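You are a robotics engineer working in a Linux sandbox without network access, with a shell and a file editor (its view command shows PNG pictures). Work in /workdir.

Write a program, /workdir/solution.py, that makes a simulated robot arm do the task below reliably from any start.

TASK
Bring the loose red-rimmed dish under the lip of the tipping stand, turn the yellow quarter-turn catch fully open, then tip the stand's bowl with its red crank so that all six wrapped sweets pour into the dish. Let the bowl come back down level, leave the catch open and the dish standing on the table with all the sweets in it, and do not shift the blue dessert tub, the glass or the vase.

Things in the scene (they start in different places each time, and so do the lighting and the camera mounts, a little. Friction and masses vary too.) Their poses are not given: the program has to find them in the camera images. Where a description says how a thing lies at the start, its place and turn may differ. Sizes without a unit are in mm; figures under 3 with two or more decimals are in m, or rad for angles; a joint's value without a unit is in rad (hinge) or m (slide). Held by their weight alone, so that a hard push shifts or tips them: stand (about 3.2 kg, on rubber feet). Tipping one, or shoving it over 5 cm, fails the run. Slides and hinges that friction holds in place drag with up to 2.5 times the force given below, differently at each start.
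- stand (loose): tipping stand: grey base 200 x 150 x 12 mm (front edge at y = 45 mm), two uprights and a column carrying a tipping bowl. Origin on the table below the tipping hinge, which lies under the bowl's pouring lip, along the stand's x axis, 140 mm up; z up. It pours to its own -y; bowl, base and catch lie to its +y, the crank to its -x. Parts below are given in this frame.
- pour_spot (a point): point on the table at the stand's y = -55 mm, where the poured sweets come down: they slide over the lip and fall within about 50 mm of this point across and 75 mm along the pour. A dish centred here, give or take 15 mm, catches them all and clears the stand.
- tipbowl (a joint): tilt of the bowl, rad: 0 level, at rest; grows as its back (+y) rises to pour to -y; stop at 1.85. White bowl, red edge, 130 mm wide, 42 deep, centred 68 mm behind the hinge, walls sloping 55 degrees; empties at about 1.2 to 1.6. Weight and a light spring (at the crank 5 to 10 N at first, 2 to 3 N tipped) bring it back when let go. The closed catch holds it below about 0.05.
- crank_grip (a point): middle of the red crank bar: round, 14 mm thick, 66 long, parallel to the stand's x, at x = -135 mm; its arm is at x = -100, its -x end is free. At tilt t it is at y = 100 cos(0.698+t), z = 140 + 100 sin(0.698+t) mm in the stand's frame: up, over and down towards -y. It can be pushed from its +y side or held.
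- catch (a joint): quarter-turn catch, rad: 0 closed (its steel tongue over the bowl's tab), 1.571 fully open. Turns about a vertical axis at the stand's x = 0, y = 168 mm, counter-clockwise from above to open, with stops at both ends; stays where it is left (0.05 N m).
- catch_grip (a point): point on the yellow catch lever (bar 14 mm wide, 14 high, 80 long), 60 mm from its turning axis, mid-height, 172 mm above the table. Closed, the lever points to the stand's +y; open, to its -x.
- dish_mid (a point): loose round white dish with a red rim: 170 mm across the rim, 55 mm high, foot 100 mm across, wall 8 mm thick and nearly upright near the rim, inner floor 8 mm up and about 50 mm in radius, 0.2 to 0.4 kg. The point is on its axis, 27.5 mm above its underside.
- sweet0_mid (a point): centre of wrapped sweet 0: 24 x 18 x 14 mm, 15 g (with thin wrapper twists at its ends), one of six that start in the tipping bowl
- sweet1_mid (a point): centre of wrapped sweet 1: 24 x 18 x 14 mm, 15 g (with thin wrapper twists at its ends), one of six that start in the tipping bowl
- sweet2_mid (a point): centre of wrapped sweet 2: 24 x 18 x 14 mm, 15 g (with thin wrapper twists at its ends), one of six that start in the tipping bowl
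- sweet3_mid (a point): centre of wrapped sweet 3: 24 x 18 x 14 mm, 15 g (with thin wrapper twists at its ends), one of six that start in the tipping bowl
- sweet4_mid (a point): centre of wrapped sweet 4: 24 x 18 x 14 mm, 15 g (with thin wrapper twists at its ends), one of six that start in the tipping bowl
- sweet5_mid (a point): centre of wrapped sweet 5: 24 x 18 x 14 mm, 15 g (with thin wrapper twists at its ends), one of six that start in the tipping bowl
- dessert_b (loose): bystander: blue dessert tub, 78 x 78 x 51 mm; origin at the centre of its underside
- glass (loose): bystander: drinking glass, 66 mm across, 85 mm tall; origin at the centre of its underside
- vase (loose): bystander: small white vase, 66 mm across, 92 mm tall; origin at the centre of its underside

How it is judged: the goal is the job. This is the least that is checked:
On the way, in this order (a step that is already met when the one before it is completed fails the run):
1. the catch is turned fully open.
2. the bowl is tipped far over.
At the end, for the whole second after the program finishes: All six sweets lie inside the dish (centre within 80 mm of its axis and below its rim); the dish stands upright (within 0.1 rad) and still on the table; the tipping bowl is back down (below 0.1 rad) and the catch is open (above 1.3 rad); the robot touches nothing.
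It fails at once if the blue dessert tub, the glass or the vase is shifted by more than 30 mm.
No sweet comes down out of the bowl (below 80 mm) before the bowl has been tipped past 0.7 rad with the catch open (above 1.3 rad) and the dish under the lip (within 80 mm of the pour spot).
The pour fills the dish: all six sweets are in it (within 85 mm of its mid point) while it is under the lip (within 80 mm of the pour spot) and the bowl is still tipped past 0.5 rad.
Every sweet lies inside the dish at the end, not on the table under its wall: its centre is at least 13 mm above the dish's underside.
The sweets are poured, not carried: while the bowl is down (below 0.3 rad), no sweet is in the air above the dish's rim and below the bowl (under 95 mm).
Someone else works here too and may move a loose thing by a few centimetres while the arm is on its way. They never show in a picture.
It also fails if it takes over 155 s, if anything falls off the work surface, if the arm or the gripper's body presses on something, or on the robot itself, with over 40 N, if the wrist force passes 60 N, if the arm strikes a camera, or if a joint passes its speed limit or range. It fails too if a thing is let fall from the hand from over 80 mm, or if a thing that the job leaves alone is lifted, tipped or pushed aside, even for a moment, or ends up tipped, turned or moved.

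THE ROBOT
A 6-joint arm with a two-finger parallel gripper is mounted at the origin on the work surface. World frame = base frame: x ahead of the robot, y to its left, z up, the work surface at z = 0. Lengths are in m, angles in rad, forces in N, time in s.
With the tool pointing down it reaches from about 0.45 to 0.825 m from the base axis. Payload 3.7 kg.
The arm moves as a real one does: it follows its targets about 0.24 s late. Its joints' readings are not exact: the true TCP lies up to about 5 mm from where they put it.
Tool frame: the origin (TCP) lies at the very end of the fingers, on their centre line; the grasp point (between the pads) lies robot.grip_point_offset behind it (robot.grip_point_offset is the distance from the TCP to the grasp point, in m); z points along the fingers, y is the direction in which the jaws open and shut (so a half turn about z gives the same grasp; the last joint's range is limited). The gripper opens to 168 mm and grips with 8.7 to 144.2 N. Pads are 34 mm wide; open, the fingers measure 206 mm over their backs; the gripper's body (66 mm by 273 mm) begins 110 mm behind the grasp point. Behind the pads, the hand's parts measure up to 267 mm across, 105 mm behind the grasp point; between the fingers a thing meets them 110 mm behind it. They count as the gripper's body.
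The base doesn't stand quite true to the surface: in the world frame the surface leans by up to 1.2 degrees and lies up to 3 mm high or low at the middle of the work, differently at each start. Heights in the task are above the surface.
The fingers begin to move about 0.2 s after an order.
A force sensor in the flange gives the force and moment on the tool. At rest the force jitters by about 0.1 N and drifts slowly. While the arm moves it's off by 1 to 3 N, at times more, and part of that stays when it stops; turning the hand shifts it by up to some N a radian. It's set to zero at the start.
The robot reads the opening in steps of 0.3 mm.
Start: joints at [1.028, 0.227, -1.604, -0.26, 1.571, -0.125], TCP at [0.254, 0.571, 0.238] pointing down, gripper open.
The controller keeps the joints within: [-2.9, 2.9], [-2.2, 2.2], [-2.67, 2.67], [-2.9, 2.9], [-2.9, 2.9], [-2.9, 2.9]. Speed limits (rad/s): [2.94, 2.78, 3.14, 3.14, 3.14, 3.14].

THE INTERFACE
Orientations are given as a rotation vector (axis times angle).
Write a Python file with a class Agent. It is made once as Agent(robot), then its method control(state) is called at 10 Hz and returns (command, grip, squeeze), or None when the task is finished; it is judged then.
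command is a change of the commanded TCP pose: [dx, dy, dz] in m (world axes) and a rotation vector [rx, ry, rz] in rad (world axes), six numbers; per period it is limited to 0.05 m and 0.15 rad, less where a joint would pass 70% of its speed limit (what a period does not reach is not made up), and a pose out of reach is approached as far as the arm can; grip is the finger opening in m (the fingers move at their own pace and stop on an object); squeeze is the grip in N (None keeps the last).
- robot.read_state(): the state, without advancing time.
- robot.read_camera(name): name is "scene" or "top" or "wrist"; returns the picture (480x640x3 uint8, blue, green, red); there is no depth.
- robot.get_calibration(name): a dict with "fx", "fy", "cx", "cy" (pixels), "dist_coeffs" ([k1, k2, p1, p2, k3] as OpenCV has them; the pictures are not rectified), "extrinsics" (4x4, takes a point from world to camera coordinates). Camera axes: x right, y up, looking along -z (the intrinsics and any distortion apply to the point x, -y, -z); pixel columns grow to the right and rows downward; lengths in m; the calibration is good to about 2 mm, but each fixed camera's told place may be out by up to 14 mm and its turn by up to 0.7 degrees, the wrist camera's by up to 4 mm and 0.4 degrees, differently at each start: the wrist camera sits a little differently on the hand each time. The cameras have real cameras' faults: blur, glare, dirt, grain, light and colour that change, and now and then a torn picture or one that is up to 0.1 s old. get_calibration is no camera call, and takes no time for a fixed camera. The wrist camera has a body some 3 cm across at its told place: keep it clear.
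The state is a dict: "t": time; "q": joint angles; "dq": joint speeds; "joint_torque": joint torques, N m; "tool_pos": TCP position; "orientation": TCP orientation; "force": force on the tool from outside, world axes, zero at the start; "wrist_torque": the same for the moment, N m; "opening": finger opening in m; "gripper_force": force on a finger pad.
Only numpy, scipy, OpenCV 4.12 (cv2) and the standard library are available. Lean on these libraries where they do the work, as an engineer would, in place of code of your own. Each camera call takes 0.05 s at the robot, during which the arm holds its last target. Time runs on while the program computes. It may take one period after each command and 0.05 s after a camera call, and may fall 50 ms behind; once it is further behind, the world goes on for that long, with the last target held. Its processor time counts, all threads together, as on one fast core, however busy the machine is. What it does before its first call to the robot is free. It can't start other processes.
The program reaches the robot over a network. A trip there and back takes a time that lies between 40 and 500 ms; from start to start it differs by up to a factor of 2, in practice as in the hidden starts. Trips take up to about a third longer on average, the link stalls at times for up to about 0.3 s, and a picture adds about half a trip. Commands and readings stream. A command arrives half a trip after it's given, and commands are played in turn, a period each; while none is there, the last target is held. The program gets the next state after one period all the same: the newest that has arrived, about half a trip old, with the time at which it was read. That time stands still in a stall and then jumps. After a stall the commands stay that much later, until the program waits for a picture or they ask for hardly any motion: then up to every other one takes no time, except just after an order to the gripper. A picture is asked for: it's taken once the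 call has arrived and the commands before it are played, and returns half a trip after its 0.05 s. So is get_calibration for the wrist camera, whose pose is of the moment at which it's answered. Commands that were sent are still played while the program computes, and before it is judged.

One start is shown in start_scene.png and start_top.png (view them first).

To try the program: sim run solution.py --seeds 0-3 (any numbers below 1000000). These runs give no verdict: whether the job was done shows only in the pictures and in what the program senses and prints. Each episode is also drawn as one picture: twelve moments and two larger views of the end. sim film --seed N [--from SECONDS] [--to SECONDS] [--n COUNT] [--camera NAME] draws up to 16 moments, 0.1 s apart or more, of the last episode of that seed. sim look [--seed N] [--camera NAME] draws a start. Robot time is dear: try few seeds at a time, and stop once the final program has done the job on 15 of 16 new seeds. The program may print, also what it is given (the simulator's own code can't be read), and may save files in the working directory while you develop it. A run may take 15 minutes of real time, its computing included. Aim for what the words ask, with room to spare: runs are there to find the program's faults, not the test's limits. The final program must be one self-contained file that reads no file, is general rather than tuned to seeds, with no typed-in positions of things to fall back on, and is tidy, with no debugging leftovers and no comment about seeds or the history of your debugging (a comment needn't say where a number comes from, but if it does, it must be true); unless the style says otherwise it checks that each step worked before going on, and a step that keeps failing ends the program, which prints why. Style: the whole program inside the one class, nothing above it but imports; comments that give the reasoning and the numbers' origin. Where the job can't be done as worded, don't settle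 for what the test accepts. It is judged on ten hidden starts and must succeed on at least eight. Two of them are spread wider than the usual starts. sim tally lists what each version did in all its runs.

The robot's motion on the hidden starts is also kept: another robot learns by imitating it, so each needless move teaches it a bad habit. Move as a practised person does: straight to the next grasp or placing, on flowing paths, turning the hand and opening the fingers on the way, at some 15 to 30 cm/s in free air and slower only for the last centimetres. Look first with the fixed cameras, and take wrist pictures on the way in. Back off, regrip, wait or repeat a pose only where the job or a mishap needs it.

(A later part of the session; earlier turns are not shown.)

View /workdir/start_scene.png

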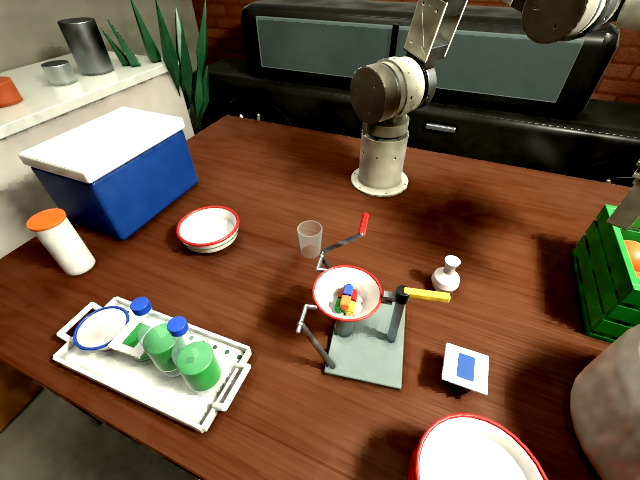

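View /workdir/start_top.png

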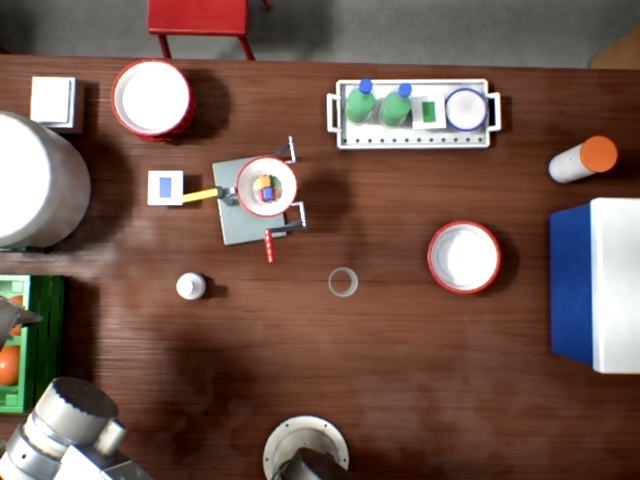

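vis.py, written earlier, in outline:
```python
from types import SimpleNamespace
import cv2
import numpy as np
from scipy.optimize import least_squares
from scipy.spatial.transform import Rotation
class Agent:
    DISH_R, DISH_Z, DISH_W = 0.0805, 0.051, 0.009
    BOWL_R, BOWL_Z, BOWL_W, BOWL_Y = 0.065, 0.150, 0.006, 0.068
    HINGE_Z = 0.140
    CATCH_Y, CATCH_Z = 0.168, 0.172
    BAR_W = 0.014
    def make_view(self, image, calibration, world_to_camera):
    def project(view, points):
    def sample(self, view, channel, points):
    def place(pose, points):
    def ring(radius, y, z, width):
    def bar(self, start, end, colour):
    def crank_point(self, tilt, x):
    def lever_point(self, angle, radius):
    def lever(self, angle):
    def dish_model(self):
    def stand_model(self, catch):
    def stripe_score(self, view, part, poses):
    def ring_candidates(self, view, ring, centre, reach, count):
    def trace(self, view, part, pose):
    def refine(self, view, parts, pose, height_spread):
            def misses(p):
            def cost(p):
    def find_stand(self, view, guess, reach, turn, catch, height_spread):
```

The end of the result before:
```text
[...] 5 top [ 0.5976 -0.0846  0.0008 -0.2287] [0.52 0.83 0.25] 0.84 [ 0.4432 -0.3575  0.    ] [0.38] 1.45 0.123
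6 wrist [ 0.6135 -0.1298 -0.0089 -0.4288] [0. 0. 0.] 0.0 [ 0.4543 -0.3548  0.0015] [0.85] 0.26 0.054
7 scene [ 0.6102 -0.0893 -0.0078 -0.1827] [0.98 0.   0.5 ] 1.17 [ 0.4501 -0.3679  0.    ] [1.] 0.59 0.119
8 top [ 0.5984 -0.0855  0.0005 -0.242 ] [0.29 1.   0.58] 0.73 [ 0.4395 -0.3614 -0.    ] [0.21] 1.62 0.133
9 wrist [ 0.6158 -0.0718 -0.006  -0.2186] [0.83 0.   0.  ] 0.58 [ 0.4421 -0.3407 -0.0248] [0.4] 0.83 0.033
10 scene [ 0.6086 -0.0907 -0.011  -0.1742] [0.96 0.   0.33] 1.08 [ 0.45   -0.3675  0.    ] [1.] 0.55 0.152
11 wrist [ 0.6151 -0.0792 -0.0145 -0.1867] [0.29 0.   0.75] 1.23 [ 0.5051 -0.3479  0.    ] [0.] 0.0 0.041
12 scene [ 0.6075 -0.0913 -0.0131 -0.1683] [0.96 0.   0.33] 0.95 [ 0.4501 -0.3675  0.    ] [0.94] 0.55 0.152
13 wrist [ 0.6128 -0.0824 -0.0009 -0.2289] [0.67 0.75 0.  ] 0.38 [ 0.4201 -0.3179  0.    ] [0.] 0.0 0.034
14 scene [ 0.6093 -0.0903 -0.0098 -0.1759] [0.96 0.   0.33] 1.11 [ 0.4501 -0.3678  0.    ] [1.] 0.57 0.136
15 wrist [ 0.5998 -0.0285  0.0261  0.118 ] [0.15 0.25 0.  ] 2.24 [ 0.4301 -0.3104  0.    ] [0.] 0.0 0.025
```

```bash
cd /workdir; cat > t2.py <<'E'
import pickle,numpy as np,time,cv2
from vis import Agent
from scipy.optimize import least_squares
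from scipy.spatial.transform import Rotation as Rot
np.set_printoptions(precision=4,suppress=True,linewidth=150)
A=Agent(); A.BOWL_Z=.144
obs=[];X=[]
for k,(h,S,D) in enumerate(((3247654858,[.622,.008,0,.057],[.602,-.264,0,0]),(187800366,[.571,.093,0,.21],[.547,-.294,0,0]),(2583051834,[.611,-.083,0,-.24],[.453,-.357,0,0]))):
    log,p=pickle.load(open(f'data/s_{h}.pkl','rb')); S=np.array(S);D=np.array(D); la=[]
    for i,(n,im,cal,st) in enumerate(p):
        if n!='wrist' or i==2: continue
        v=A.make_view(im,cal,cal['extrinsics']); Rt=Rot.from_rotvec(st['orientation']).as_matrix()
        s,q=A.find_stand(v,S,.015,.06,None,.008)
        if q[0]>.4:
            for j,(kk,seen) in enumerate(A.traces):
                if len(kk)>5: obs.append((k,j,v.eye,Rt,seen))
            an=np.arange(-.3,1.8,.02); sc=[A.stripe_score(v,A.lever(a),[s])[0] for a in an]
            kk,seen=A.trace(v,A.lever(an[np.argmax(sc)]),s)
            if len(kk)>6: obs.append((k,2,v.eye,Rt,seen)); la.append(an[np.argmax(sc)])
            print(k,i,s,np.round(q,2),an[np.argmax(sc)],max(sc))
        d,q=A.find_dish(v,D,.015,.008,S)
        if q[0]>.6: obs.append((k,3,v.eye,Rt,A.traces[0][1]))
    X+= [*S,np.median(la),*D[:3],0,0,0,0,0]
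def f(x):
    R,Z,Y,DR,CZ=x[:5]; out=[]
    for k,j,eye,Rt,seen in obs:
        u=x[5+13*k:18+13*k]; e=eye+Rt@u[8:11]; ray=Rot.from_rotvec(Rt@np.r_[u[11:13],0]).apply(seen-eye)
        z=[Z+u[2],.2043+u[2],CZ+u[2],.051+u[7]][j]
        hit=e+ray*((z-e[2])/ray[:,2])[:,None]
        if j==3: out.append(np.hypot(*(hit[:,:2]-u[5:7]).T)-DR); continue
        l=A.place([0,0,0,-u[3]],hit-u[:3])
        out.append([np.hypot(l[:,0],l[:,1]-Y)-R,l[:,1]-.0766,l[:,0]*np.cos(u[4])+(l[:,1]-.168)*np.sin(u[4])][j])
    U=x[5:].reshape(3,13)
    return np.r_[np.concatenate(out)/.0005,(U[:,8:11]/.002).ravel(),(U[:,11:]/.004).ravel(),(Y-.068)/.0001,(CZ-.172)/.001]
r=least_squares(f,np.r_[.065,.144,.068,.0805,.172,X],loss='soft_l1',x_scale=.01)
print(r.x[:5]);print(r.x[5:].reshape(3,13)); print(np.median(np.abs(r.fun))*.5)
print(np.sqrt(np.diag(np.linalg.inv(r.jac.T@r.jac)))[:5])
# cooler etc
log,p=pickle.load(open('data/s_3247654858.pkl','rb'))
def ray(i,u):
    n,im,cal,st=p[i]; v=A.make_view(im,cal,cal['extrinsics'])
    return v.eye,v.rotation.T@np.array([(u[0]-cal['cx'])/cal['fx'],(u[1]-cal['cy'])/cal['fy'],1])
for u,z in(((551,216),0),((553,358),0),((588,199),.2),((592,372),.2),((555,172),0)):
    e,d=ray(0,u); print(u,e+d*(z-e[2])/d[2])
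for h in (3247654858,187800366,2583051834):
    log,p=pickle.load(open(f'data/s_{h}.pkl','rb'))
    for n,im,cal,st in p[2:5]:
      if n=='wrist':
        T=np.eye(4);T[:3,:3]=Rot.from_rotvec(st['orientation']).as_matrix();T[:3,3]=st['tool_pos']
        M=np.linalg.inv(cal['extrinsics']@T); print(M[:3,3],Rot.from_matrix(M[:3,:3]).as_rotvec())
E
python3 t2.py
```

```text
0 3 [ 0.6206  0.0074 -0.0004  0.0491] [1. 1.] 0.020000000000000295 0.9985271
0 9 [0.6274 0.0107 0.0037 0.0271] [0.48 0.  ] 0.30000000000000054 0.012782433
0 11 [0.6247 0.0075 0.0004 0.0525] [0.73 1.  ] 0.020000000000000295 0.9994119
0 13 [0.622  0.0083 0.0013 0.0551] [0.71 1.  ] 2.7755575615628914e-16 0.9988542
1 3 [0.568  0.0914 0.0027 0.1811] [0.9 0. ] 0.2400000000000005 0.9926221
1 11 [0.5694 0.0944 0.0026 0.2072] [1. 1.] 0.32000000000000056 0.07870873
1 13 [0.5715 0.0925 0.0032 0.238 ] [1. 0.] 0.1400000000000004 0.99014306
1 15 [0.5712 0.0906 0.0083 0.2229] [0.65 0.92] 0.18000000000000044 0.99473804
2 3 [ 0.6091 -0.084  -0.0004 -0.2748] [1.   0.83] 0.2400000000000005 0.99964505
2 4 [ 0.6105 -0.0773 -0.0048 -0.2982] [0.71 0.  ] -0.03999999999999976 0.11828495
2 9 [ 0.6163 -0.072   0.0001 -0.2111] [0.83 0.  ] 1.3200000000000014 0.027154507
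2 13 [ 0.6119 -0.0821  0.0052 -0.2429] [0.69 1.  ] 1.5600000000000016 0.08641591
[0.0646 0.1465 0.068  0.0819 0.1741]
[[ 0.6234  0.0061 -0.0024  0.0534  0.0347  0.6043 -0.2664  0.001  -0.0013  0.0031  0.0017  0.0033  0.0086]
 [ 0.5716  0.0929 -0.0001  0.2119  0.1299  0.5509 -0.2927  0.0029  0.0009  0.0001  0.0024  0.0042  0.0017]
 [ 0.6161 -0.0818  0.0029 -0.2455  0.1945  0.4578 -0.357   0.0035  0.0063  0.005  -0.0035  0.0155 -0.0047]]
0.3589313464805225
[0.0001 0.0013 0.0001 0.0001 0.0014]
(551, 216) [ 0.5807 -0.568   0.    ]
(553, 358) [ 0.2419 -0.5517  0.    ]
(588, 199) [ 0.5878 -0.5597  0.2   ]
(592, 372) [ 0.2388 -0.5437  0.2   ]
(555, 172) [ 0.689  -0.5845  0.    ]
[ 0.088  -0.0148 -0.2202] [2.0823 2.0828 0.2718]
[ 0.0882 -0.0142 -0.22  ] [2.0813 2.0836 0.2722]
[ 0.0881 -0.0142 -0.2199] [2.0815 2.0834 0.2723]
[ 0.088  -0.0148 -0.2202] [2.0823 2.0828 0.2718]
[ 0.0882 -0.0144 -0.22  ] [2.0818 2.0834 0.2723]
[ 0.088  -0.0144 -0.22  ] [2.0818 2.0832 0.2721]
[ 0.088  -0.0148 -0.2202] [2.0824 2.0828 0.2718]
[ 0.0882 -0.0144 -0.22  ] [2.0816 2.0834 0.272 ]
[ 0.088  -0.0144 -0.22  ] [2.0818 2.0832 0.2721]
```

```bash
cd /workdir; cat > solution.py <<'E'
from types import SimpleNamespace

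import cv2
import numpy as np
from scipy.optimize import least_squares
from scipy.spatial.transform import Rotation


class Agent:
    """Sets the dish under the stand's lip, opens the catch and pours with the crank.

    The fixed cameras give the rough layout and a wrist picture on the way in to each grasp
    gives the exact pose. Things are found by fitting their red and yellow parts to the picture.

    Lengths are in m and angles in rad. Poses are arrays:
      hand   [x, y, z, yaw, lean]   lean tips the fingers towards the +y of the yawed frame
      stand  [x, y, z, yaw, catch]  the stand's origin and turn, and the angle of its catch
      dish   [x, y, z, 0, 0]        the middle of its underside
    The steps are generators that yield one command per control period.
    """

    PERIOD = 0.1
    TRIES = 3

    # From the task's description.
    POUR_SPOT = (0.0, -0.055, 0.0)
    BOWL_Y = 0.068
    HINGE_Z, CRANK_RADIUS, CRANK_REST = 0.140, 0.100, 0.698
    CATCH_Y, CATCH_Z, CATCH_OPEN = 0.168, 0.172, 1.571
    BAR_WIDTH = 0.014

    # Radius, height and width of the red rims, and the flare of the dish's wall, measured in wrist pictures.
    DISH_RIM = (0.0815, 0.051, 0.009)
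    BOWL_RIM = (0.0646, 0.146, 0.006)
    DISH_FLARE = 0.26

    FAST, SLOW, TURN_RATE = 0.27, 0.09, 1.0

    def __init__(self, robot):
        self.robot = robot
        self.steps = self.job()
        self.state = self.hand = self.hand_to_camera = None
        self.grip, self.squeeze = 0.168, 20.0
        self.stand = self.dish = None
        self.fixed_fits = {}

    def control(self, state):
        self.state = state
        try:
            return next(self.steps, None)
        except RuntimeError as reason:
            print(f"Stopped at {state['t']:.1f} s: {reason}")
            return None

    # ------------------------------------------------------------------ the job

    def job(self):
        heading = Rotation.from_rotvec(self.state["orientation"]).apply([1, 0, 0])
        self.hand = np.r_[self.state["tool_pos"], np.arctan2(heading[1], heading[0]), 0.0]
        self.survey()
        yield from self.first_look()
        yield from self.bring_dish()
        yield from self.open_catch()
        yield from self.pour()

    def survey(self):
        """Finds the stand and the dish anywhere in reach; either fixed camera may be blinded, so both look."""
        calibration = self.robot.get_calibration("wrist")
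        self.hand_to_camera = np.asarray(calibration["extrinsics"]) @ self.tool_frame(self.robot.read_state())
        self.wrist_lens = calibration
        middle = np.array([0.55, 0.0, 0.0, 0.0, 0.15])
        dishes = {}
        for _ in range(2 * self.TRIES):
            for name in ("top", "scene"):
                view = self.fixed_view(name)
                stand, seen = self.find_stand(view, middle, reach=0.5, turn=np.pi)
                if seen[0] > 0.6 and seen[1] > 0.5:
                    self.fixed_fits[name] = stand
                    dish, seen = self.find_dish(view, middle, reach=0.5, stand=stand)
                    if seen > 0.6:
                        dishes[name] = dish
                if dishes:
                    self.stand, self.dish = self.fixed_fits[name], dishes[name]
                    return
        raise RuntimeError("the fixed cameras do not show the stand and the dish")

    def first_look(self):
        """Measures the stand in passing. The fixed camera's error found here holds for the dish too."""
        yield from self.move([self.over_crank(0.30)], [self.FAST])
        rough = self.stand
        yield from self.look_at_stand()
        self.dish[:2] += np.clip(self.stand[:2] - rough[:2], -0.02, 0.02)

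    def bring_dish(self):
        spot = self.place(self.stand, self.POUR_SPOT)
        set_yaw = np.clip(-0.2, self.stand[3] - 0.6, self.stand[3] + 0.6)
        pick_yaw = self.pick_yaw(spot, set_yaw)
        hover = self.backed(self.rim_grasp(self.dish, pick_yaw), 0.085)
        via = self.hand + 0.55 * (hover - self.hand)
        via[2] = 0.235
        self.grip = 0.044
        yield from self.move([via, hover], [self.FAST, self.FAST])
        yield from self.look_at_dish()

        grasp = self.rim_grasp(self.dish, pick_yaw)
        yield from self.move([self.backed(grasp, 0.045), grasp], [0.15, self.SLOW])
        self.grip, self.squeeze = 0.0, 50.0
        yield from self.hold(1)
        self.follow_stand()
        if not (yield from self.gripped(0.005, 0.018)):
            raise RuntimeError("no dish")

        spot = self.place(self.stand, self.POUR_SPOT)
        goal = self.rim_grasp(spot, set_yaw)
        start_y = self.locate(self.stand, self.dish[:3])[1]

        def carried(y, height):
            share = np.clip((y - start_y) / (self.POUR_SPOT[1] - start_y), 0, 1)
            centre = self.dish[:3] + share * (spot - self.dish[:3]) + [0, 0, height]
            return self.rim_grasp(centre, pick_yaw + share * (set_yaw - pick_yaw))

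        if start_y < -0.20:
            path = [carried(start_y, 0.02), carried(start_y + 0.04, 0.105), carried(-0.135, 0.105), carried(-0.07, 0.025)]
        else:
            path = [self.raised(grasp, 0.025), self.raised(goal, 0.025)]
        yield from self.move(path + [self.raised(goal, 0.006)], [0.12] + [0.2] * (len(path) - 1) + [0.06])
        yield from self.set_down(goal)
        self.grip = 0.040
        yield from self.hold(3)
        self.dish = np.r_[spot, 0, 0]
        yield from self.look_at_dish()
        yield from self.released()

    def set_down(self, goal):
        self.squeeze = 20.0
        while self.hand[2] > goal[2] - 0.004:
            yield self.command(self.raised(self.hand, -0.001))
        yield from self.hold(8)

    def pick_yaw(self, spot, set_yaw):
        share = np.clip((np.linalg.norm(self.dish[:2] - spot[:2]) - 0.06) / 0.09, 0, 1)
        for yaw in np.linspace(set_yaw + share * (-1.13 - set_yaw), set_yaw, 12):
            if np.hypot(*self.backed(self.rim_grasp(self.dish, yaw), 0.31)[:2]) > 0.45:
                break
        return yaw

    def open_catch(self):
        clear = self.backed(self.hand, 0.06)
        hover = self.raised(self.lever_grasp(self.stand[4]), 0.105)
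        via = clear + 0.3 * (hover - clear)
        via[2] = 0.22
        yield from self.move([clear, via, hover], [0.15, self.FAST, self.FAST])
        self.grip = 0.044
        yield from self.look_at_stand()
        start = self.stand[4]
        grasp = self.lever_grasp(start)
        yield from self.move([self.raised(grasp, 0.04), grasp], [0.18, self.SLOW])
        self.grip, self.squeeze = 0.0, 10.0
        if not (yield from self.gripped(0.011, 0.026)):
            raise RuntimeError("no lever")
        yield from self.sweep(self.lever_grasp, start, self.CATCH_OPEN - 0.08, 1.8)
        for angle in np.arange(self.CATCH_OPEN - 0.07, self.CATCH_OPEN + 0.1, 0.01):
            yield self.command(self.lever_grasp(angle))
        yield from self.hold(8)
        self.stand[4] = self.CATCH_OPEN
        self.grip = 0.044
        yield from self.released()

    def pour(self):
        yield from self.move([self.raised(self.hand, 0.075), self.over_crank(0.28)], [0.15, 0.2])
        view = yield from self.look_at_stand()
        self.find_dish(view, self.dish, reach=0.06)
        grasp = self.crank_grasp(0.0)
        self.grip = 0.056
        yield from self.move([self.backed(grasp, 0.04), grasp], [0.18, self.SLOW])
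        self.grip, self.squeeze = 0.0, 15.0
        if not (yield from self.gripped(0.011, 0.026)):
            raise RuntimeError("no crank")
        yield from self.sweep(self.crank_grasp, 0.0, 1.72, 4.5)
        yield from self.hold(3)
        self.wrist_view()
        yield from self.sweep(self.crank_grasp, 1.72, 0.02, 2.2)
        self.grip = 0.056
        yield from self.released()
        yield from self.move([self.backed(self.hand, 0.04), self.over_crank(0.28)], [0.12, 0.18])
        view = yield from self.look_at_stand()
        self.find_dish(view, self.dish, reach=0.06)

    # ------------------------------------------------------------------ hand poses

    def rim_grasp(self, dish, yaw):
        radius, height, _ = self.DISH_RIM
        rim = self.place([*dish[:3], yaw], [0, -radius + 0.001, height])
        return self.backed(np.r_[rim, yaw, self.DISH_FLARE], -0.020)

    def lever_grasp(self, angle):
        point = self.place([0, self.CATCH_Y, self.CATCH_Z, angle], [0, 0.060, -0.014])
        return np.r_[self.place(self.stand, point), self.stand[3] + angle - np.pi / 2, 0.0]

    def crank_grasp(self, tilt):
        lean = 0.5 * (self.CRANK_REST + tilt - np.pi / 2)
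        return self.backed(np.r_[self.place(self.stand, self.crank_point(tilt, -0.138)), self.stand[3], lean], -0.018)

    def over_crank(self, height):
        return np.r_[self.place(self.stand, [-0.138, 0.070, height]), self.stand[3], 0.0]

    def crank_point(self, tilt, x):
        angle = self.CRANK_REST + tilt
        return np.array([x, self.CRANK_RADIUS * np.cos(angle), self.HINGE_Z + self.CRANK_RADIUS * np.sin(angle)])

    @staticmethod
    def orientation(hand):
        return Rotation.from_euler("ZX", [hand[3], np.pi + hand[4]])

    def backed(self, hand, distance):
        """The hand pose drawn back along the fingers."""
        return hand - np.r_[self.orientation(hand).apply([0, 0, distance]), 0, 0]

    @staticmethod
    def raised(hand, height):
        return hand + [0, 0, height, 0, 0]

    @staticmethod
    def place(pose, points):
        """Points from the frame of a thing at [x, y, z, yaw] to the world."""
        c, s = np.cos(pose[3]), np.sin(pose[3])
        return np.asarray(points) @ np.array([[c, s, 0], [-s, c, 0], [0, 0, 1]]) + pose[:3]

    def locate(self, pose, point):
        """A world point in the frame of a thing: the inverse of place."""
        return self.place([0, 0, 0, -pose[3]], point - pose[:3])

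    # ------------------------------------------------------------------ motion

    def command(self, hand):
        turn = (self.orientation(hand) * self.orientation(self.hand).inv()).as_rotvec()
        step, self.hand = hand[:3] - self.hand[:3], hand
        return np.r_[step, turn], self.grip, self.squeeze

    def hold(self, periods):
        for _ in range(periods):
            yield self.command(self.hand)

    def move(self, poses, speeds):
        """One flowing move through the poses: straight legs, averaged over 0.5 s to round corners and ends."""
        poses = np.array([self.hand, *poses])
        legs = np.diff(poses, axis=0)
        durations = np.maximum(np.linalg.norm(legs[:, :3], axis=1) / speeds,
                               np.linalg.norm(legs[:, 3:], axis=1) / self.TURN_RATE)
        times = np.r_[0, np.cumsum(durations + 1e-6)]
        ticks = np.linspace(0, times[-1], int(np.ceil(times[-1] / self.PERIOD)) + 1)
        window = np.hanning(7)[1:-1]
        columns = [np.pad(np.interp(ticks, times, column), len(window) - 1, "edge") for column in poses.T]
        for hand in np.transpose([np.convolve(c, window / window.sum(), "valid") for c in columns])[1:]:
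            yield self.command(hand)

    def sweep(self, hand_at, start, end, duration):
        """Follows an arc, easing in and out."""
        for phase in np.linspace(0, np.pi, round(duration / self.PERIOD) + 1)[1:]:
            yield self.command(hand_at(start + (end - start) * (1 - np.cos(phase)) / 2))

    def gripped(self, narrowest, widest):
        """Waits for the fingers to stop; true if they hold something of the expected thickness."""
        last = self.state
        for _ in range(30):
            yield from self.hold(1)
            if self.state["t"] > last["t"]:
                if self.state["opening"] < widest and abs(self.state["opening"] - last["opening"]) < 0.001:
                    return self.state["opening"] > narrowest
                last = self.state
        return False

    def released(self):
        for _ in range(30):
            if self.state["opening"] > 0.026:
                return
            yield from self.hold(1)
        raise RuntimeError("the fingers do not open")

    # ------------------------------------------------------------------ looking

    def look_at_stand(self):
        yield from self.hold(2)
        for _ in range(self.TRIES):
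            view = self.wrist_view()
            stand, seen = self.find_stand(view, self.stand, reach=0.08, turn=0.35, height_spread=0.008)
            if seen[0] > 0.4 and min(seen[1:]) > 0.4:
                self.stand = stand
                return view
        raise RuntimeError("the wrist camera does not show the stand")

    def look_at_dish(self):
        yield from self.hold(2)
        for _ in range(self.TRIES):
            dish, seen = self.find_dish(self.wrist_view(), self.dish, reach=0.08, height_spread=0.008)
            if seen > 0.35:
                self.dish = dish
                return
        raise RuntimeError("the wrist camera does not show the dish")

    def follow_stand(self):
        for name, before in self.fixed_fits.items():
            now, seen = self.find_stand(self.fixed_view(name), before, reach=0.08, turn=0.35)

    @staticmethod
    def tool_frame(state):
        frame = np.eye(4)
        frame[:3, :3] = Rotation.from_rotvec(state["orientation"]).as_matrix()
        frame[:3, 3] = state["tool_pos"]
        return frame

    def fixed_view(self, name):
        calibration = self.robot.get_calibration(name)
        return self.make_view(self.robot.read_camera(name), calibration, calibration["extrinsics"])

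    def wrist_view(self):
        image = self.robot.read_camera("wrist")
        self.state = self.robot.read_state()
        return self.make_view(image, self.wrist_lens, self.hand_to_camera @ np.linalg.inv(self.tool_frame(self.state)))

    # ------------------------------------------------------------------ vision

    @staticmethod
    def make_view(image, lens, world_to_camera):
        """A picture as colour contrasts, with its camera in OpenCV's axes."""
        b, g, r = cv2.split(cv2.GaussianBlur(image, (0, 0), 0.8).astype(np.float32))
        pose = np.diag([1.0, -1.0, -1.0]) @ np.asarray(world_to_camera)[:3]
        return SimpleNamespace(
            lens=lens, rotation=pose[:, :3], shift=pose[:, 3], eye=-pose[:, :3].T @ pose[:, 3],
            red=r - g - 0.5 * np.abs(g - b), yellow=np.minimum(r, g) - b - 0.5 * np.abs(r - g),
            colourful=np.maximum(np.maximum(r, g), b) - np.minimum(np.minimum(r, g), b))

    @staticmethod
    def sample(view, channel, points):
        """The channel's values at a 2-D array of world points (cv2.projectPoints is too slow for whole grids)."""
        c = points @ view.rotation.T + view.shift
        depth = np.maximum(c[..., 2], 1e-3)
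        x, y = np.clip(c[..., 0] / depth, -1.1, 1.1), np.clip(c[..., 1] / depth, -0.8, 0.8)
        k1, k2, p1, p2, k3 = view.lens["dist_coeffs"]
        s = x * x + y * y
        radial = 1 + s * (k1 + s * (k2 + s * k3))
        u = view.lens["fx"] * (x * radial + 2 * p1 * x * y + p2 * (s + 2 * x * x)) + view.lens["cx"]
        v = view.lens["fy"] * (y * radial + 2 * p2 * x * y + p1 * (s + 2 * y * y)) + view.lens["cy"]
        return cv2.remap(getattr(view, channel), u.astype(np.float32), v.astype(np.float32), cv2.INTER_LINEAR,
                         borderMode=cv2.BORDER_REPLICATE)

    @staticmethod
    def ring(y, radius, height, width):
        """A part is a coloured stripe: points on its middle line, and the level directions across it."""
        angles = np.linspace(0, 2 * np.pi, 48, endpoint=False)
        across = np.c_[np.cos(angles), np.sin(angles), 0 * angles]
        centre = np.array([0, y, height])
        return SimpleNamespace(points=centre + radius * across, across=across, width=width, colour="red",
                               on_catch=False, centre=centre, radius=radius)

    def bar(self, start, end, across, colour, on_catch):
        return SimpleNamespace(points=np.linspace(start, end, 12), across=np.tile(across, (12, 1)),
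                               width=self.BAR_WIDTH, colour=colour, on_catch=on_catch)

    def place_part(self, pose, part, points):
        if part.on_catch:
            points = self.place([0, self.CATCH_Y, self.CATCH_Z, pose[4]], points)
        return self.place(pose, points)

    def find_stand(self, view, guess, reach, turn, height_spread=0.002):
        """The stand's pose, and the shares of the bowl's rim, the crank bar and the lever that were seen."""
        rim = self.ring(self.BOWL_Y, *self.BOWL_RIM)
        crank = self.bar(self.crank_point(0, -0.162), self.crank_point(0, -0.110), [0, 1, 0], "red", False)
        lever = self.bar([0, 0.022, 0], [0, 0.074, 0], [1, 0, 0], "yellow", True)
        best, best_score = guess, -1.0
        for centre in self.ring_centres(view, rim, self.place(guess, rim.centre), reach):
            poses = [np.r_[centre - self.place([0, 0, 0, yaw], rim.centre), yaw, guess[4]]
                     for yaw in guess[3] + np.arange(-turn, turn, 0.03)]
            scores = self.stripe_scores(view, crank, poses) + 2 * self.stripe_scores(view, rim, poses[:1])
            for k in np.argsort(scores)[-3:]:
                turned = [np.r_[poses[k][:4], angle] for angle in np.arange(-0.1, 1.7, 0.04)]
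                totals = scores[k] + self.stripe_scores(view, lever, turned)
                if totals.max() > best_score:
                    best, best_score = turned[totals.argmax()], totals.max()
        return self.refine(view, [rim, crank, lever], best, height_spread)

    def find_dish(self, view, guess, reach, height_spread=0.002, stand=None):
        """The dish's pose and the share of its rim that was seen."""
        rim = self.ring(0.0, *self.DISH_RIM)
        fits = [(guess, 0.0)]
        for centre in self.ring_centres(view, rim, guess[:3] + rim.centre, reach):
            if stand is not None:
                bowl = self.place(stand, [0, self.BOWL_Y, self.BOWL_RIM[1]])
                if np.linalg.norm(self.at_height(view, centre, bowl[2]) - bowl) < 0.04:
                    continue
            if np.hypot(*centre[:2]) < 0.85:
                pose, (seen,) = self.refine(view, [rim], np.r_[centre - rim.centre, 0, 0], height_spread)
                fits.append((pose, seen))
        return max(fits, key=lambda fit: fit[1])

    @staticmethod
    def at_height(view, points, height):
        """Where the lines of sight through the points pass the given height."""
        rays = points - view.eye
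        return view.eye + rays * ((height - view.eye[2]) / rays[..., 2])[..., None]

    def ring_centres(self, view, ring, middle, reach):
        """The best places for a thin red ring, by a matched filter on a plan view at the ring's height."""
        cell = 0.0025
        half = int((ring.radius + 0.015) / cell)
        offsets = cell * np.arange(-int(reach / cell) - half, int(reach / cell) + half + 1)
        grid = middle + np.stack(np.meshgrid(offsets, offsets, [0.0], indexing="ij"), -1)[:, :, 0]
        plan = self.sample(view, "red", grid)
        thin = np.tanh(cv2.morphologyEx(plan, cv2.MORPH_TOPHAT, np.ones((9, 9), np.uint8)) / 40)
        off = np.abs(np.hypot(*np.mgrid[-half:half + 1, -half:half + 1]) * cell - ring.radius)
        on, beside = off < 0.003, np.abs(off - 0.011) < 0.003
        score = cv2.matchTemplate(thin, (on / on.sum() - beside / beside.sum()).astype(np.float32), cv2.TM_CCORR)
        for _ in range(4 if reach > 0.1 else 2):
            j, i = cv2.minMaxLoc(score)[3]
            yield grid[i + half, j + half]
            cv2.circle(score, (j, i), 12, -1.0, -1)

    def stripe_scores(self, view, part, poses):
        """For each pose, 0 to 1: how well the part's colour stands out from both its sides."""
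        flank = (0.5 * part.width + 0.007) * part.across
        lines = np.concatenate([part.points, part.points + flank, part.points - flank])
        values = self.sample(view, part.colour, np.array([self.place_part(p, part, lines) for p in poses]))
        middle, left, right = np.split(values, 3, axis=1)
        return np.tanh(np.maximum(middle - np.maximum(left, right), 0) / 40).mean(axis=1)

    def trace(self, view, part, pose):
        """Scans across the part: which of its points show a stripe, and world points on the stripe's middle."""
        step = 0.0005
        offsets = step * np.arange(-32, 33)
        scans = part.points[:, None] + offsets[:, None] * part.across[:, None]
        kept, middles = [], []
        for i, profile in enumerate(self.sample(view, part.colour, self.place_part(pose, part, scans))):
            top = np.argmax(np.where(np.abs(offsets) < 0.0065, profile, -np.inf))
            sides = profile[top::-1], profile[top:]
            if profile[top] - max(side.min() for side in sides) < 10:
                continue
            extents = []
            for side in sides:
                level = 0.5 * (side[0] + side.min())
                k = np.argmax(side < level)
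                extents.append(step * (k - (level - side[k]) / (side[k - 1] - side[k])))
            if 0.5 * part.width < sum(extents) < part.width + 0.009:
                kept.append(i)
                middles.append(part.points[i] + (offsets[top] + (extents[1] - extents[0]) / 2) * part.across[i])
        return np.array(kept, int), self.place_part(pose, part, np.reshape(middles, (-1, 3)))

    def refine(self, view, parts, start, height_spread):
        """Robust fit of the pose to the traced stripes; also the share of each part that fits within 2.5 mm."""
        def misses(pose):
            for part, (kept, middles) in zip(parts, traces):
                points = self.place_part(pose, part, part.points[kept])
                across = self.place_part(pose, part, part.points[kept] + part.across[kept]) - points
                yield np.sum((self.at_height(view, middles, points[:, 2]) - points) * across, axis=1)

        def cost(pose):
            return np.r_[np.concatenate([*misses(pose)]) / 0.001, (pose - start) / [0.05, 0.05, height_spread, 0.2, 0.2]]

        fit = start
        for _ in range(2):
            traces = [self.trace(view, part, fit) for part in parts]
            fit = least_squares(cost, fit, loss="soft_l1", x_scale=[1, 1, 1, 10, 10], ftol=1e-4, max_nfev=15).x
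        return fit, [np.sum(np.abs(miss) < 0.0025) / len(part.points) for miss, part in zip(misses(fit), parts)]
E
cat > devtail.py <<'E'


import pickle, zlib, time
np.set_printoptions(precision=4, suppress=True, linewidth=160)
_Base = Agent
class Agent(_Base):
    def __init__(s, robot):
        super().__init__(robot); s.log=[]; s.pics=[]
    def control(s, st):
        out=super().control(st)
        g=s.steps; names=[]
        while g is not None and getattr(g,'gi_frame',None) is not None:
            names.append(g.gi_code.co_name); g=g.gi_yieldfrom
        s.log.append(dict(st,hand=s.hand.copy(),grip=s.grip,phase='/'.join(names[1:])))
        if out is None:
            h=zlib.crc32(np.asarray(s.robot.get_calibration('top')['extrinsics']).tobytes())
            pickle.dump((s.log,s.pics),open(f'data/r_{h}.pkl','wb')); print('saved',h)
        return out
    def make_view(s,image,lens,w):
        s.pics.append(dict(image=image,lens=lens,w=w,st=s.state,fits=[])); return _Base.make_view(image,lens,w)
    def find_stand(s,*a,**k):
        t=time.process_time(); r=super().find_stand(*a,**k); s.pics[-1]['fits'].append(('stand',r[0].copy(),r[1],a[1].copy(),k))
        print(f"{s.state['t']:.1f} pic{len(s.pics)-1} stand",r[0],np.round(r[1],2),f"dq {np.abs(s.state['dq']).max():.3f} cpu {time.process_time()-t:.2f}"); return r
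    def find_dish(s,*a,**k):
        r=super().find_dish(*a,**k); s.pics[-1]['fits'].append(('dish',r[0].copy(),r[1],a[1].copy(),k))
        print(f"{s.state['t']:.1f} pic{len(s.pics)-1} dish",r[0][:3],round(r[1],2),'' if s.stand is None else s.locate(s.stand,r[0][:3])); return r
E
cat > dev.sh <<'E'
cat solution.py devtail.py > dev.py; sim run dev.py --seeds $1
E
cat > t3.py <<'E'
import pickle,numpy as np,time,cv2
from solution import Agent
np.set_printoptions(precision=4,suppress=True,linewidth=150)
A=Agent(None)
for h in (3247654858,187800366,2583051834):
    log,p=pickle.load(open(f'data/s_{h}.pkl','rb')); print(h)
    for i,(n,im,cal,st) in enumerate(p):
        t=time.time(); v=A.make_view(im,cal,cal['extrinsics']); M=np.array([.55,0,0,0,.15])
        if n!='wrist':
            s,q=A.find_stand(v,M,.5,np.pi)
            if i==1:S=s
            d,qd=A.find_dish(v,M,.5,stand=s)
            if i==1:D=d
        else:
            s,q=A.find_stand(v,S,.08,.35,.008)
            d,qd=A.find_dish(v,D,.08,.008)
        print(i,n,s,np.round(q,2),d[:3],np.round(qd,2),round(time.time()-t,3))
E
python3 t3.py
```

```text
3247654858
0 top [ 0.6088  0.0203 -0.0102  0.0539  0.0228] [1. 1. 1.] [ 0.5881 -0.2501 -0.006 ] 1.0 0.16
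1 scene [ 0.6264 -0.     -0.0055  0.0661  0.1504] [1.   1.   0.92] [ 0.6062 -0.2692 -0.003 ] 0.98 0.155
2 wrist [ 0.6275  0.0313 -0.0055  0.3461  0.54  ] [0. 0. 0.] [ 0.6062 -0.2692 -0.003 ] 0.0 0.037
3 wrist [ 0.6208  0.0076 -0.0001  0.0497  0.0386] [1. 1. 1.] [ 0.5992 -0.2636  0.0062] 0.65 0.063
4 wrist [ 0.6265  0.0475 -0.0387  0.1644 -0.1   ] [0.35 0.   0.  ] [ 0.6025 -0.2641  0.0041] 1.0 0.05
5 top [ 0.6101  0.0208 -0.0149  0.0541  0.0275] [1. 1. 1.] [ 0.5882 -0.2495 -0.001 ] 0.67 0.124
6 wrist [ 0.5675  0.0063 -0.0055  0.3461  1.58  ] [0. 0. 0.] [ 0.6058 -0.2638  0.0029] 0.94 0.063
7 scene [ 0.6258 -0.0003 -0.0064  0.0644  0.02  ] [1. 1. 0.] [ 0.6059 -0.2696 -0.0035] 0.98 0.16
8 top [ 0.61    0.0208 -0.0149  0.054   0.0284] [1. 1. 1.] [ 0.5879 -0.2498 -0.0007] 0.48 0.135
9 wrist [ 0.6063  0.0117  0.0029 -0.287   0.38  ] [0.48 0.   0.  ] [ 0.6059 -0.2659  0.0066] 0.69 0.066
10 scene [ 0.626  -0.0002 -0.0062  0.0658  0.1442] [1.   1.   0.92] [ 0.6058 -0.2698 -0.0038] 0.98 0.143
11 wrist [0.6249 0.0079 0.0006 0.0548 0.0282] [0.75 1.   1.  ] [ 0.5985 -0.2198 -0.0054] 0.12 0.058
12 scene [ 0.625  -0.0005 -0.0077  0.0646  0.0258] [1.  1.  0.5] [ 0.605  -0.2708 -0.0052] 1.0 0.114
13 wrist [0.6217 0.0085 0.0016 0.0559 0.0207] [0.71 1.   1.  ] [ 0.6003 -0.2754 -0.0133] 0.46 0.052
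14 scene [ 0.6254 -0.0004 -0.007   0.0641  0.02  ] [1. 1. 0.] [ 0.6055 -0.2701 -0.0042] 0.98 0.115
15 wrist [ 0.6271  0.0057 -0.0186  0.0541  1.46  ] [0.29 1.   0.  ] [ 0.6265 -0.2665 -0.0013] 0.1 0.058
187800366
0 top [ 0.5689  0.0823 -0.0051  0.2079  0.157 ] [1. 1. 1.] [ 0.5461 -0.3061 -0.0018] 1.0 0.144
1 scene [ 0.578   0.0863 -0.0054  0.2232  0.1054] [1.   1.   0.75] [ 0.5552 -0.2996  0.    ] 0.98 0.143
2 wrist [ 0.5151  0.1001 -0.0054  0.2932  0.94  ] [0. 0. 0.] [ 0.5552 -0.2996  0.    ] 0.0 0.042
3 wrist [0.5708 0.0915 0.003  0.2151 0.1266] [0.88 0.   1.  ] [ 0.5451 -0.2904  0.0117] 0.62 0.059
4 wrist [ 0.6646  0.0075 -0.0055  0.3877  0.22  ] [0.02 0.   0.  ] [ 0.5493 -0.2939  0.0075] 0.96 0.079
5 top [ 0.5692  0.0832 -0.0097  0.2058  0.1612] [0.98 1.   1.  ] [ 0.5467 -0.3067 -0.0039] 0.56 0.168
6 wrist [ 0.5458  0.0621 -0.0054  0.3832  0.86  ] [0. 0. 0.] [ 0.5512 -0.2931  0.0059] 0.88 0.058
7 scene [ 0.578   0.0864 -0.0057  0.2287  0.0946] [1.   1.   0.83] [ 0.5551 -0.2996  0.    ] 0.98 0.147
8 top [ 0.569   0.0829 -0.0076  0.2061  0.1608] [1. 1. 1.] [ 0.5456 -0.3061 -0.0002] 0.42 0.159
9 wrist [ 0.5618  0.1078 -0.006   0.0501  0.26  ] [0.15 0.   0.  ] [ 0.5496 -0.2936  0.0099] 0.65 0.061
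10 scene [ 0.5797  0.0865 -0.0041  0.2326  0.0672] [1. 1. 1.] [ 0.5552 -0.2997  0.    ] 0.96 0.145
11 wrist [0.5696 0.0943 0.0028 0.206  0.26  ] [1. 1. 0.] [ 0.5552 -0.2996  0.    ] 0.0 0.056
12 scene [ 0.5804  0.0865 -0.0034  0.2334  0.0402] [1. 1. 1.] [ 0.555  -0.2996  0.    ] 0.98 0.14
13 wrist [0.5698 0.0918 0.0033 0.2128 0.1315] [1. 0. 1.] [ 0.544  -0.3204 -0.0315] 0.33 0.07
14 scene [ 0.5813  0.0858 -0.0038  0.2316 -0.0307] [0.6  1.   0.67] [ 0.5559 -0.2986  0.    ] 0.6 0.148
15 wrist [0.5706 0.0904 0.0079 0.2215 0.1172] [0.65 0.92 1.  ] [ 0.6045 -0.266   0.    ] 0.02 0.068
2583051834
0 top [ 0.8401  0.1289  0.     -0.3572  1.54  ] [0.17 0.83 0.  ] [ 0.4445 -0.3608  0.0023] 0.33 0.125
1 scene [ 0.6076 -0.0887 -0.0026 -0.2413  0.2203] [0.98 1.   1.  ] [ 0.4502 -0.3678  0.0001] 1.0 0.122
2 wrist [ 0.683  -0.0128 -0.0026  0.0987  1.1   ] [0. 0. 0.] [ 0.4502 -0.3678  0.0001] 0.0 0.03
3 wrist [ 0.6096 -0.0834 -0.0001 -0.268   0.2509] [1.   0.83 1.  ] [ 0.4461 -0.3651 -0.0053] 0.46 0.056
4 wrist [ 0.6211 -0.0814 -0.0048 -0.1404 -0.02  ] [0.71 0.   0.  ] [ 0.4543 -0.3575  0.0034] 0.83 0.053
5 top [ 0.5949 -0.0835  0.0177 -0.2138  0.2816] [0.6  0.75 0.75] [ 0.4439 -0.3578  0.    ] 0.42 0.141
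6 wrist [ 0.6507 -0.1239 -0.0026 -0.2313 -0.1   ] [0. 0. 0.] [ 0.4548 -0.3547  0.0026] 0.85 0.052
7 scene [ 0.6084 -0.0882 -0.0017 -0.2404  0.2144] [0.98 1.   1.  ] [ 0.4502 -0.3678  0.0001] 1.0 0.13
8 top [ 0.5965 -0.0836  0.0079 -0.2247  0.3936] [0.33 1.   0.33] [ 0.4399 -0.3604 -0.    ] 0.21 0.127
9 wrist [ 0.6169 -0.0743 -0.0002 -0.2009  1.06  ] [0.83 0.   0.  ] [ 0.4432 -0.3428 -0.0219] 0.38 0.056
10 scene [ 0.6063 -0.0894 -0.0045 -0.2405  0.2281] [0.98 1.   1.  ] [ 0.4517 -0.3657  0.0019] 1.0 0.122
11 wrist [ 0.6096 -0.0792 -0.0166 -0.2584  0.1935] [0.31 0.   1.  ] [ 0.5028 -0.2805  0.009 ] 0.08 0.057
12 scene [ 0.6049 -0.0901 -0.0068 -0.2376  0.2334] [0.98 1.   1.  ] [ 0.4492 -0.3685 -0.001 ] 0.94 0.116
13 wrist [ 0.6112 -0.0813  0.0053 -0.2462  1.474 ] [0.69 0.83 0.08] [ 0.4502 -0.3678  0.0001] 0.0 0.041
14 scene [ 0.607  -0.089  -0.0034 -0.2413  0.2247] [0.98 1.   1.  ] [ 0.453  -0.3646  0.0033] 1.0 0.111
15 wrist [ 0.5506 -0.0846  0.0811 -0.594   1.66  ] [0.12 0.25 0.  ] [ 0.4502 -0.3678  0.0001] 0.0 0.05
```

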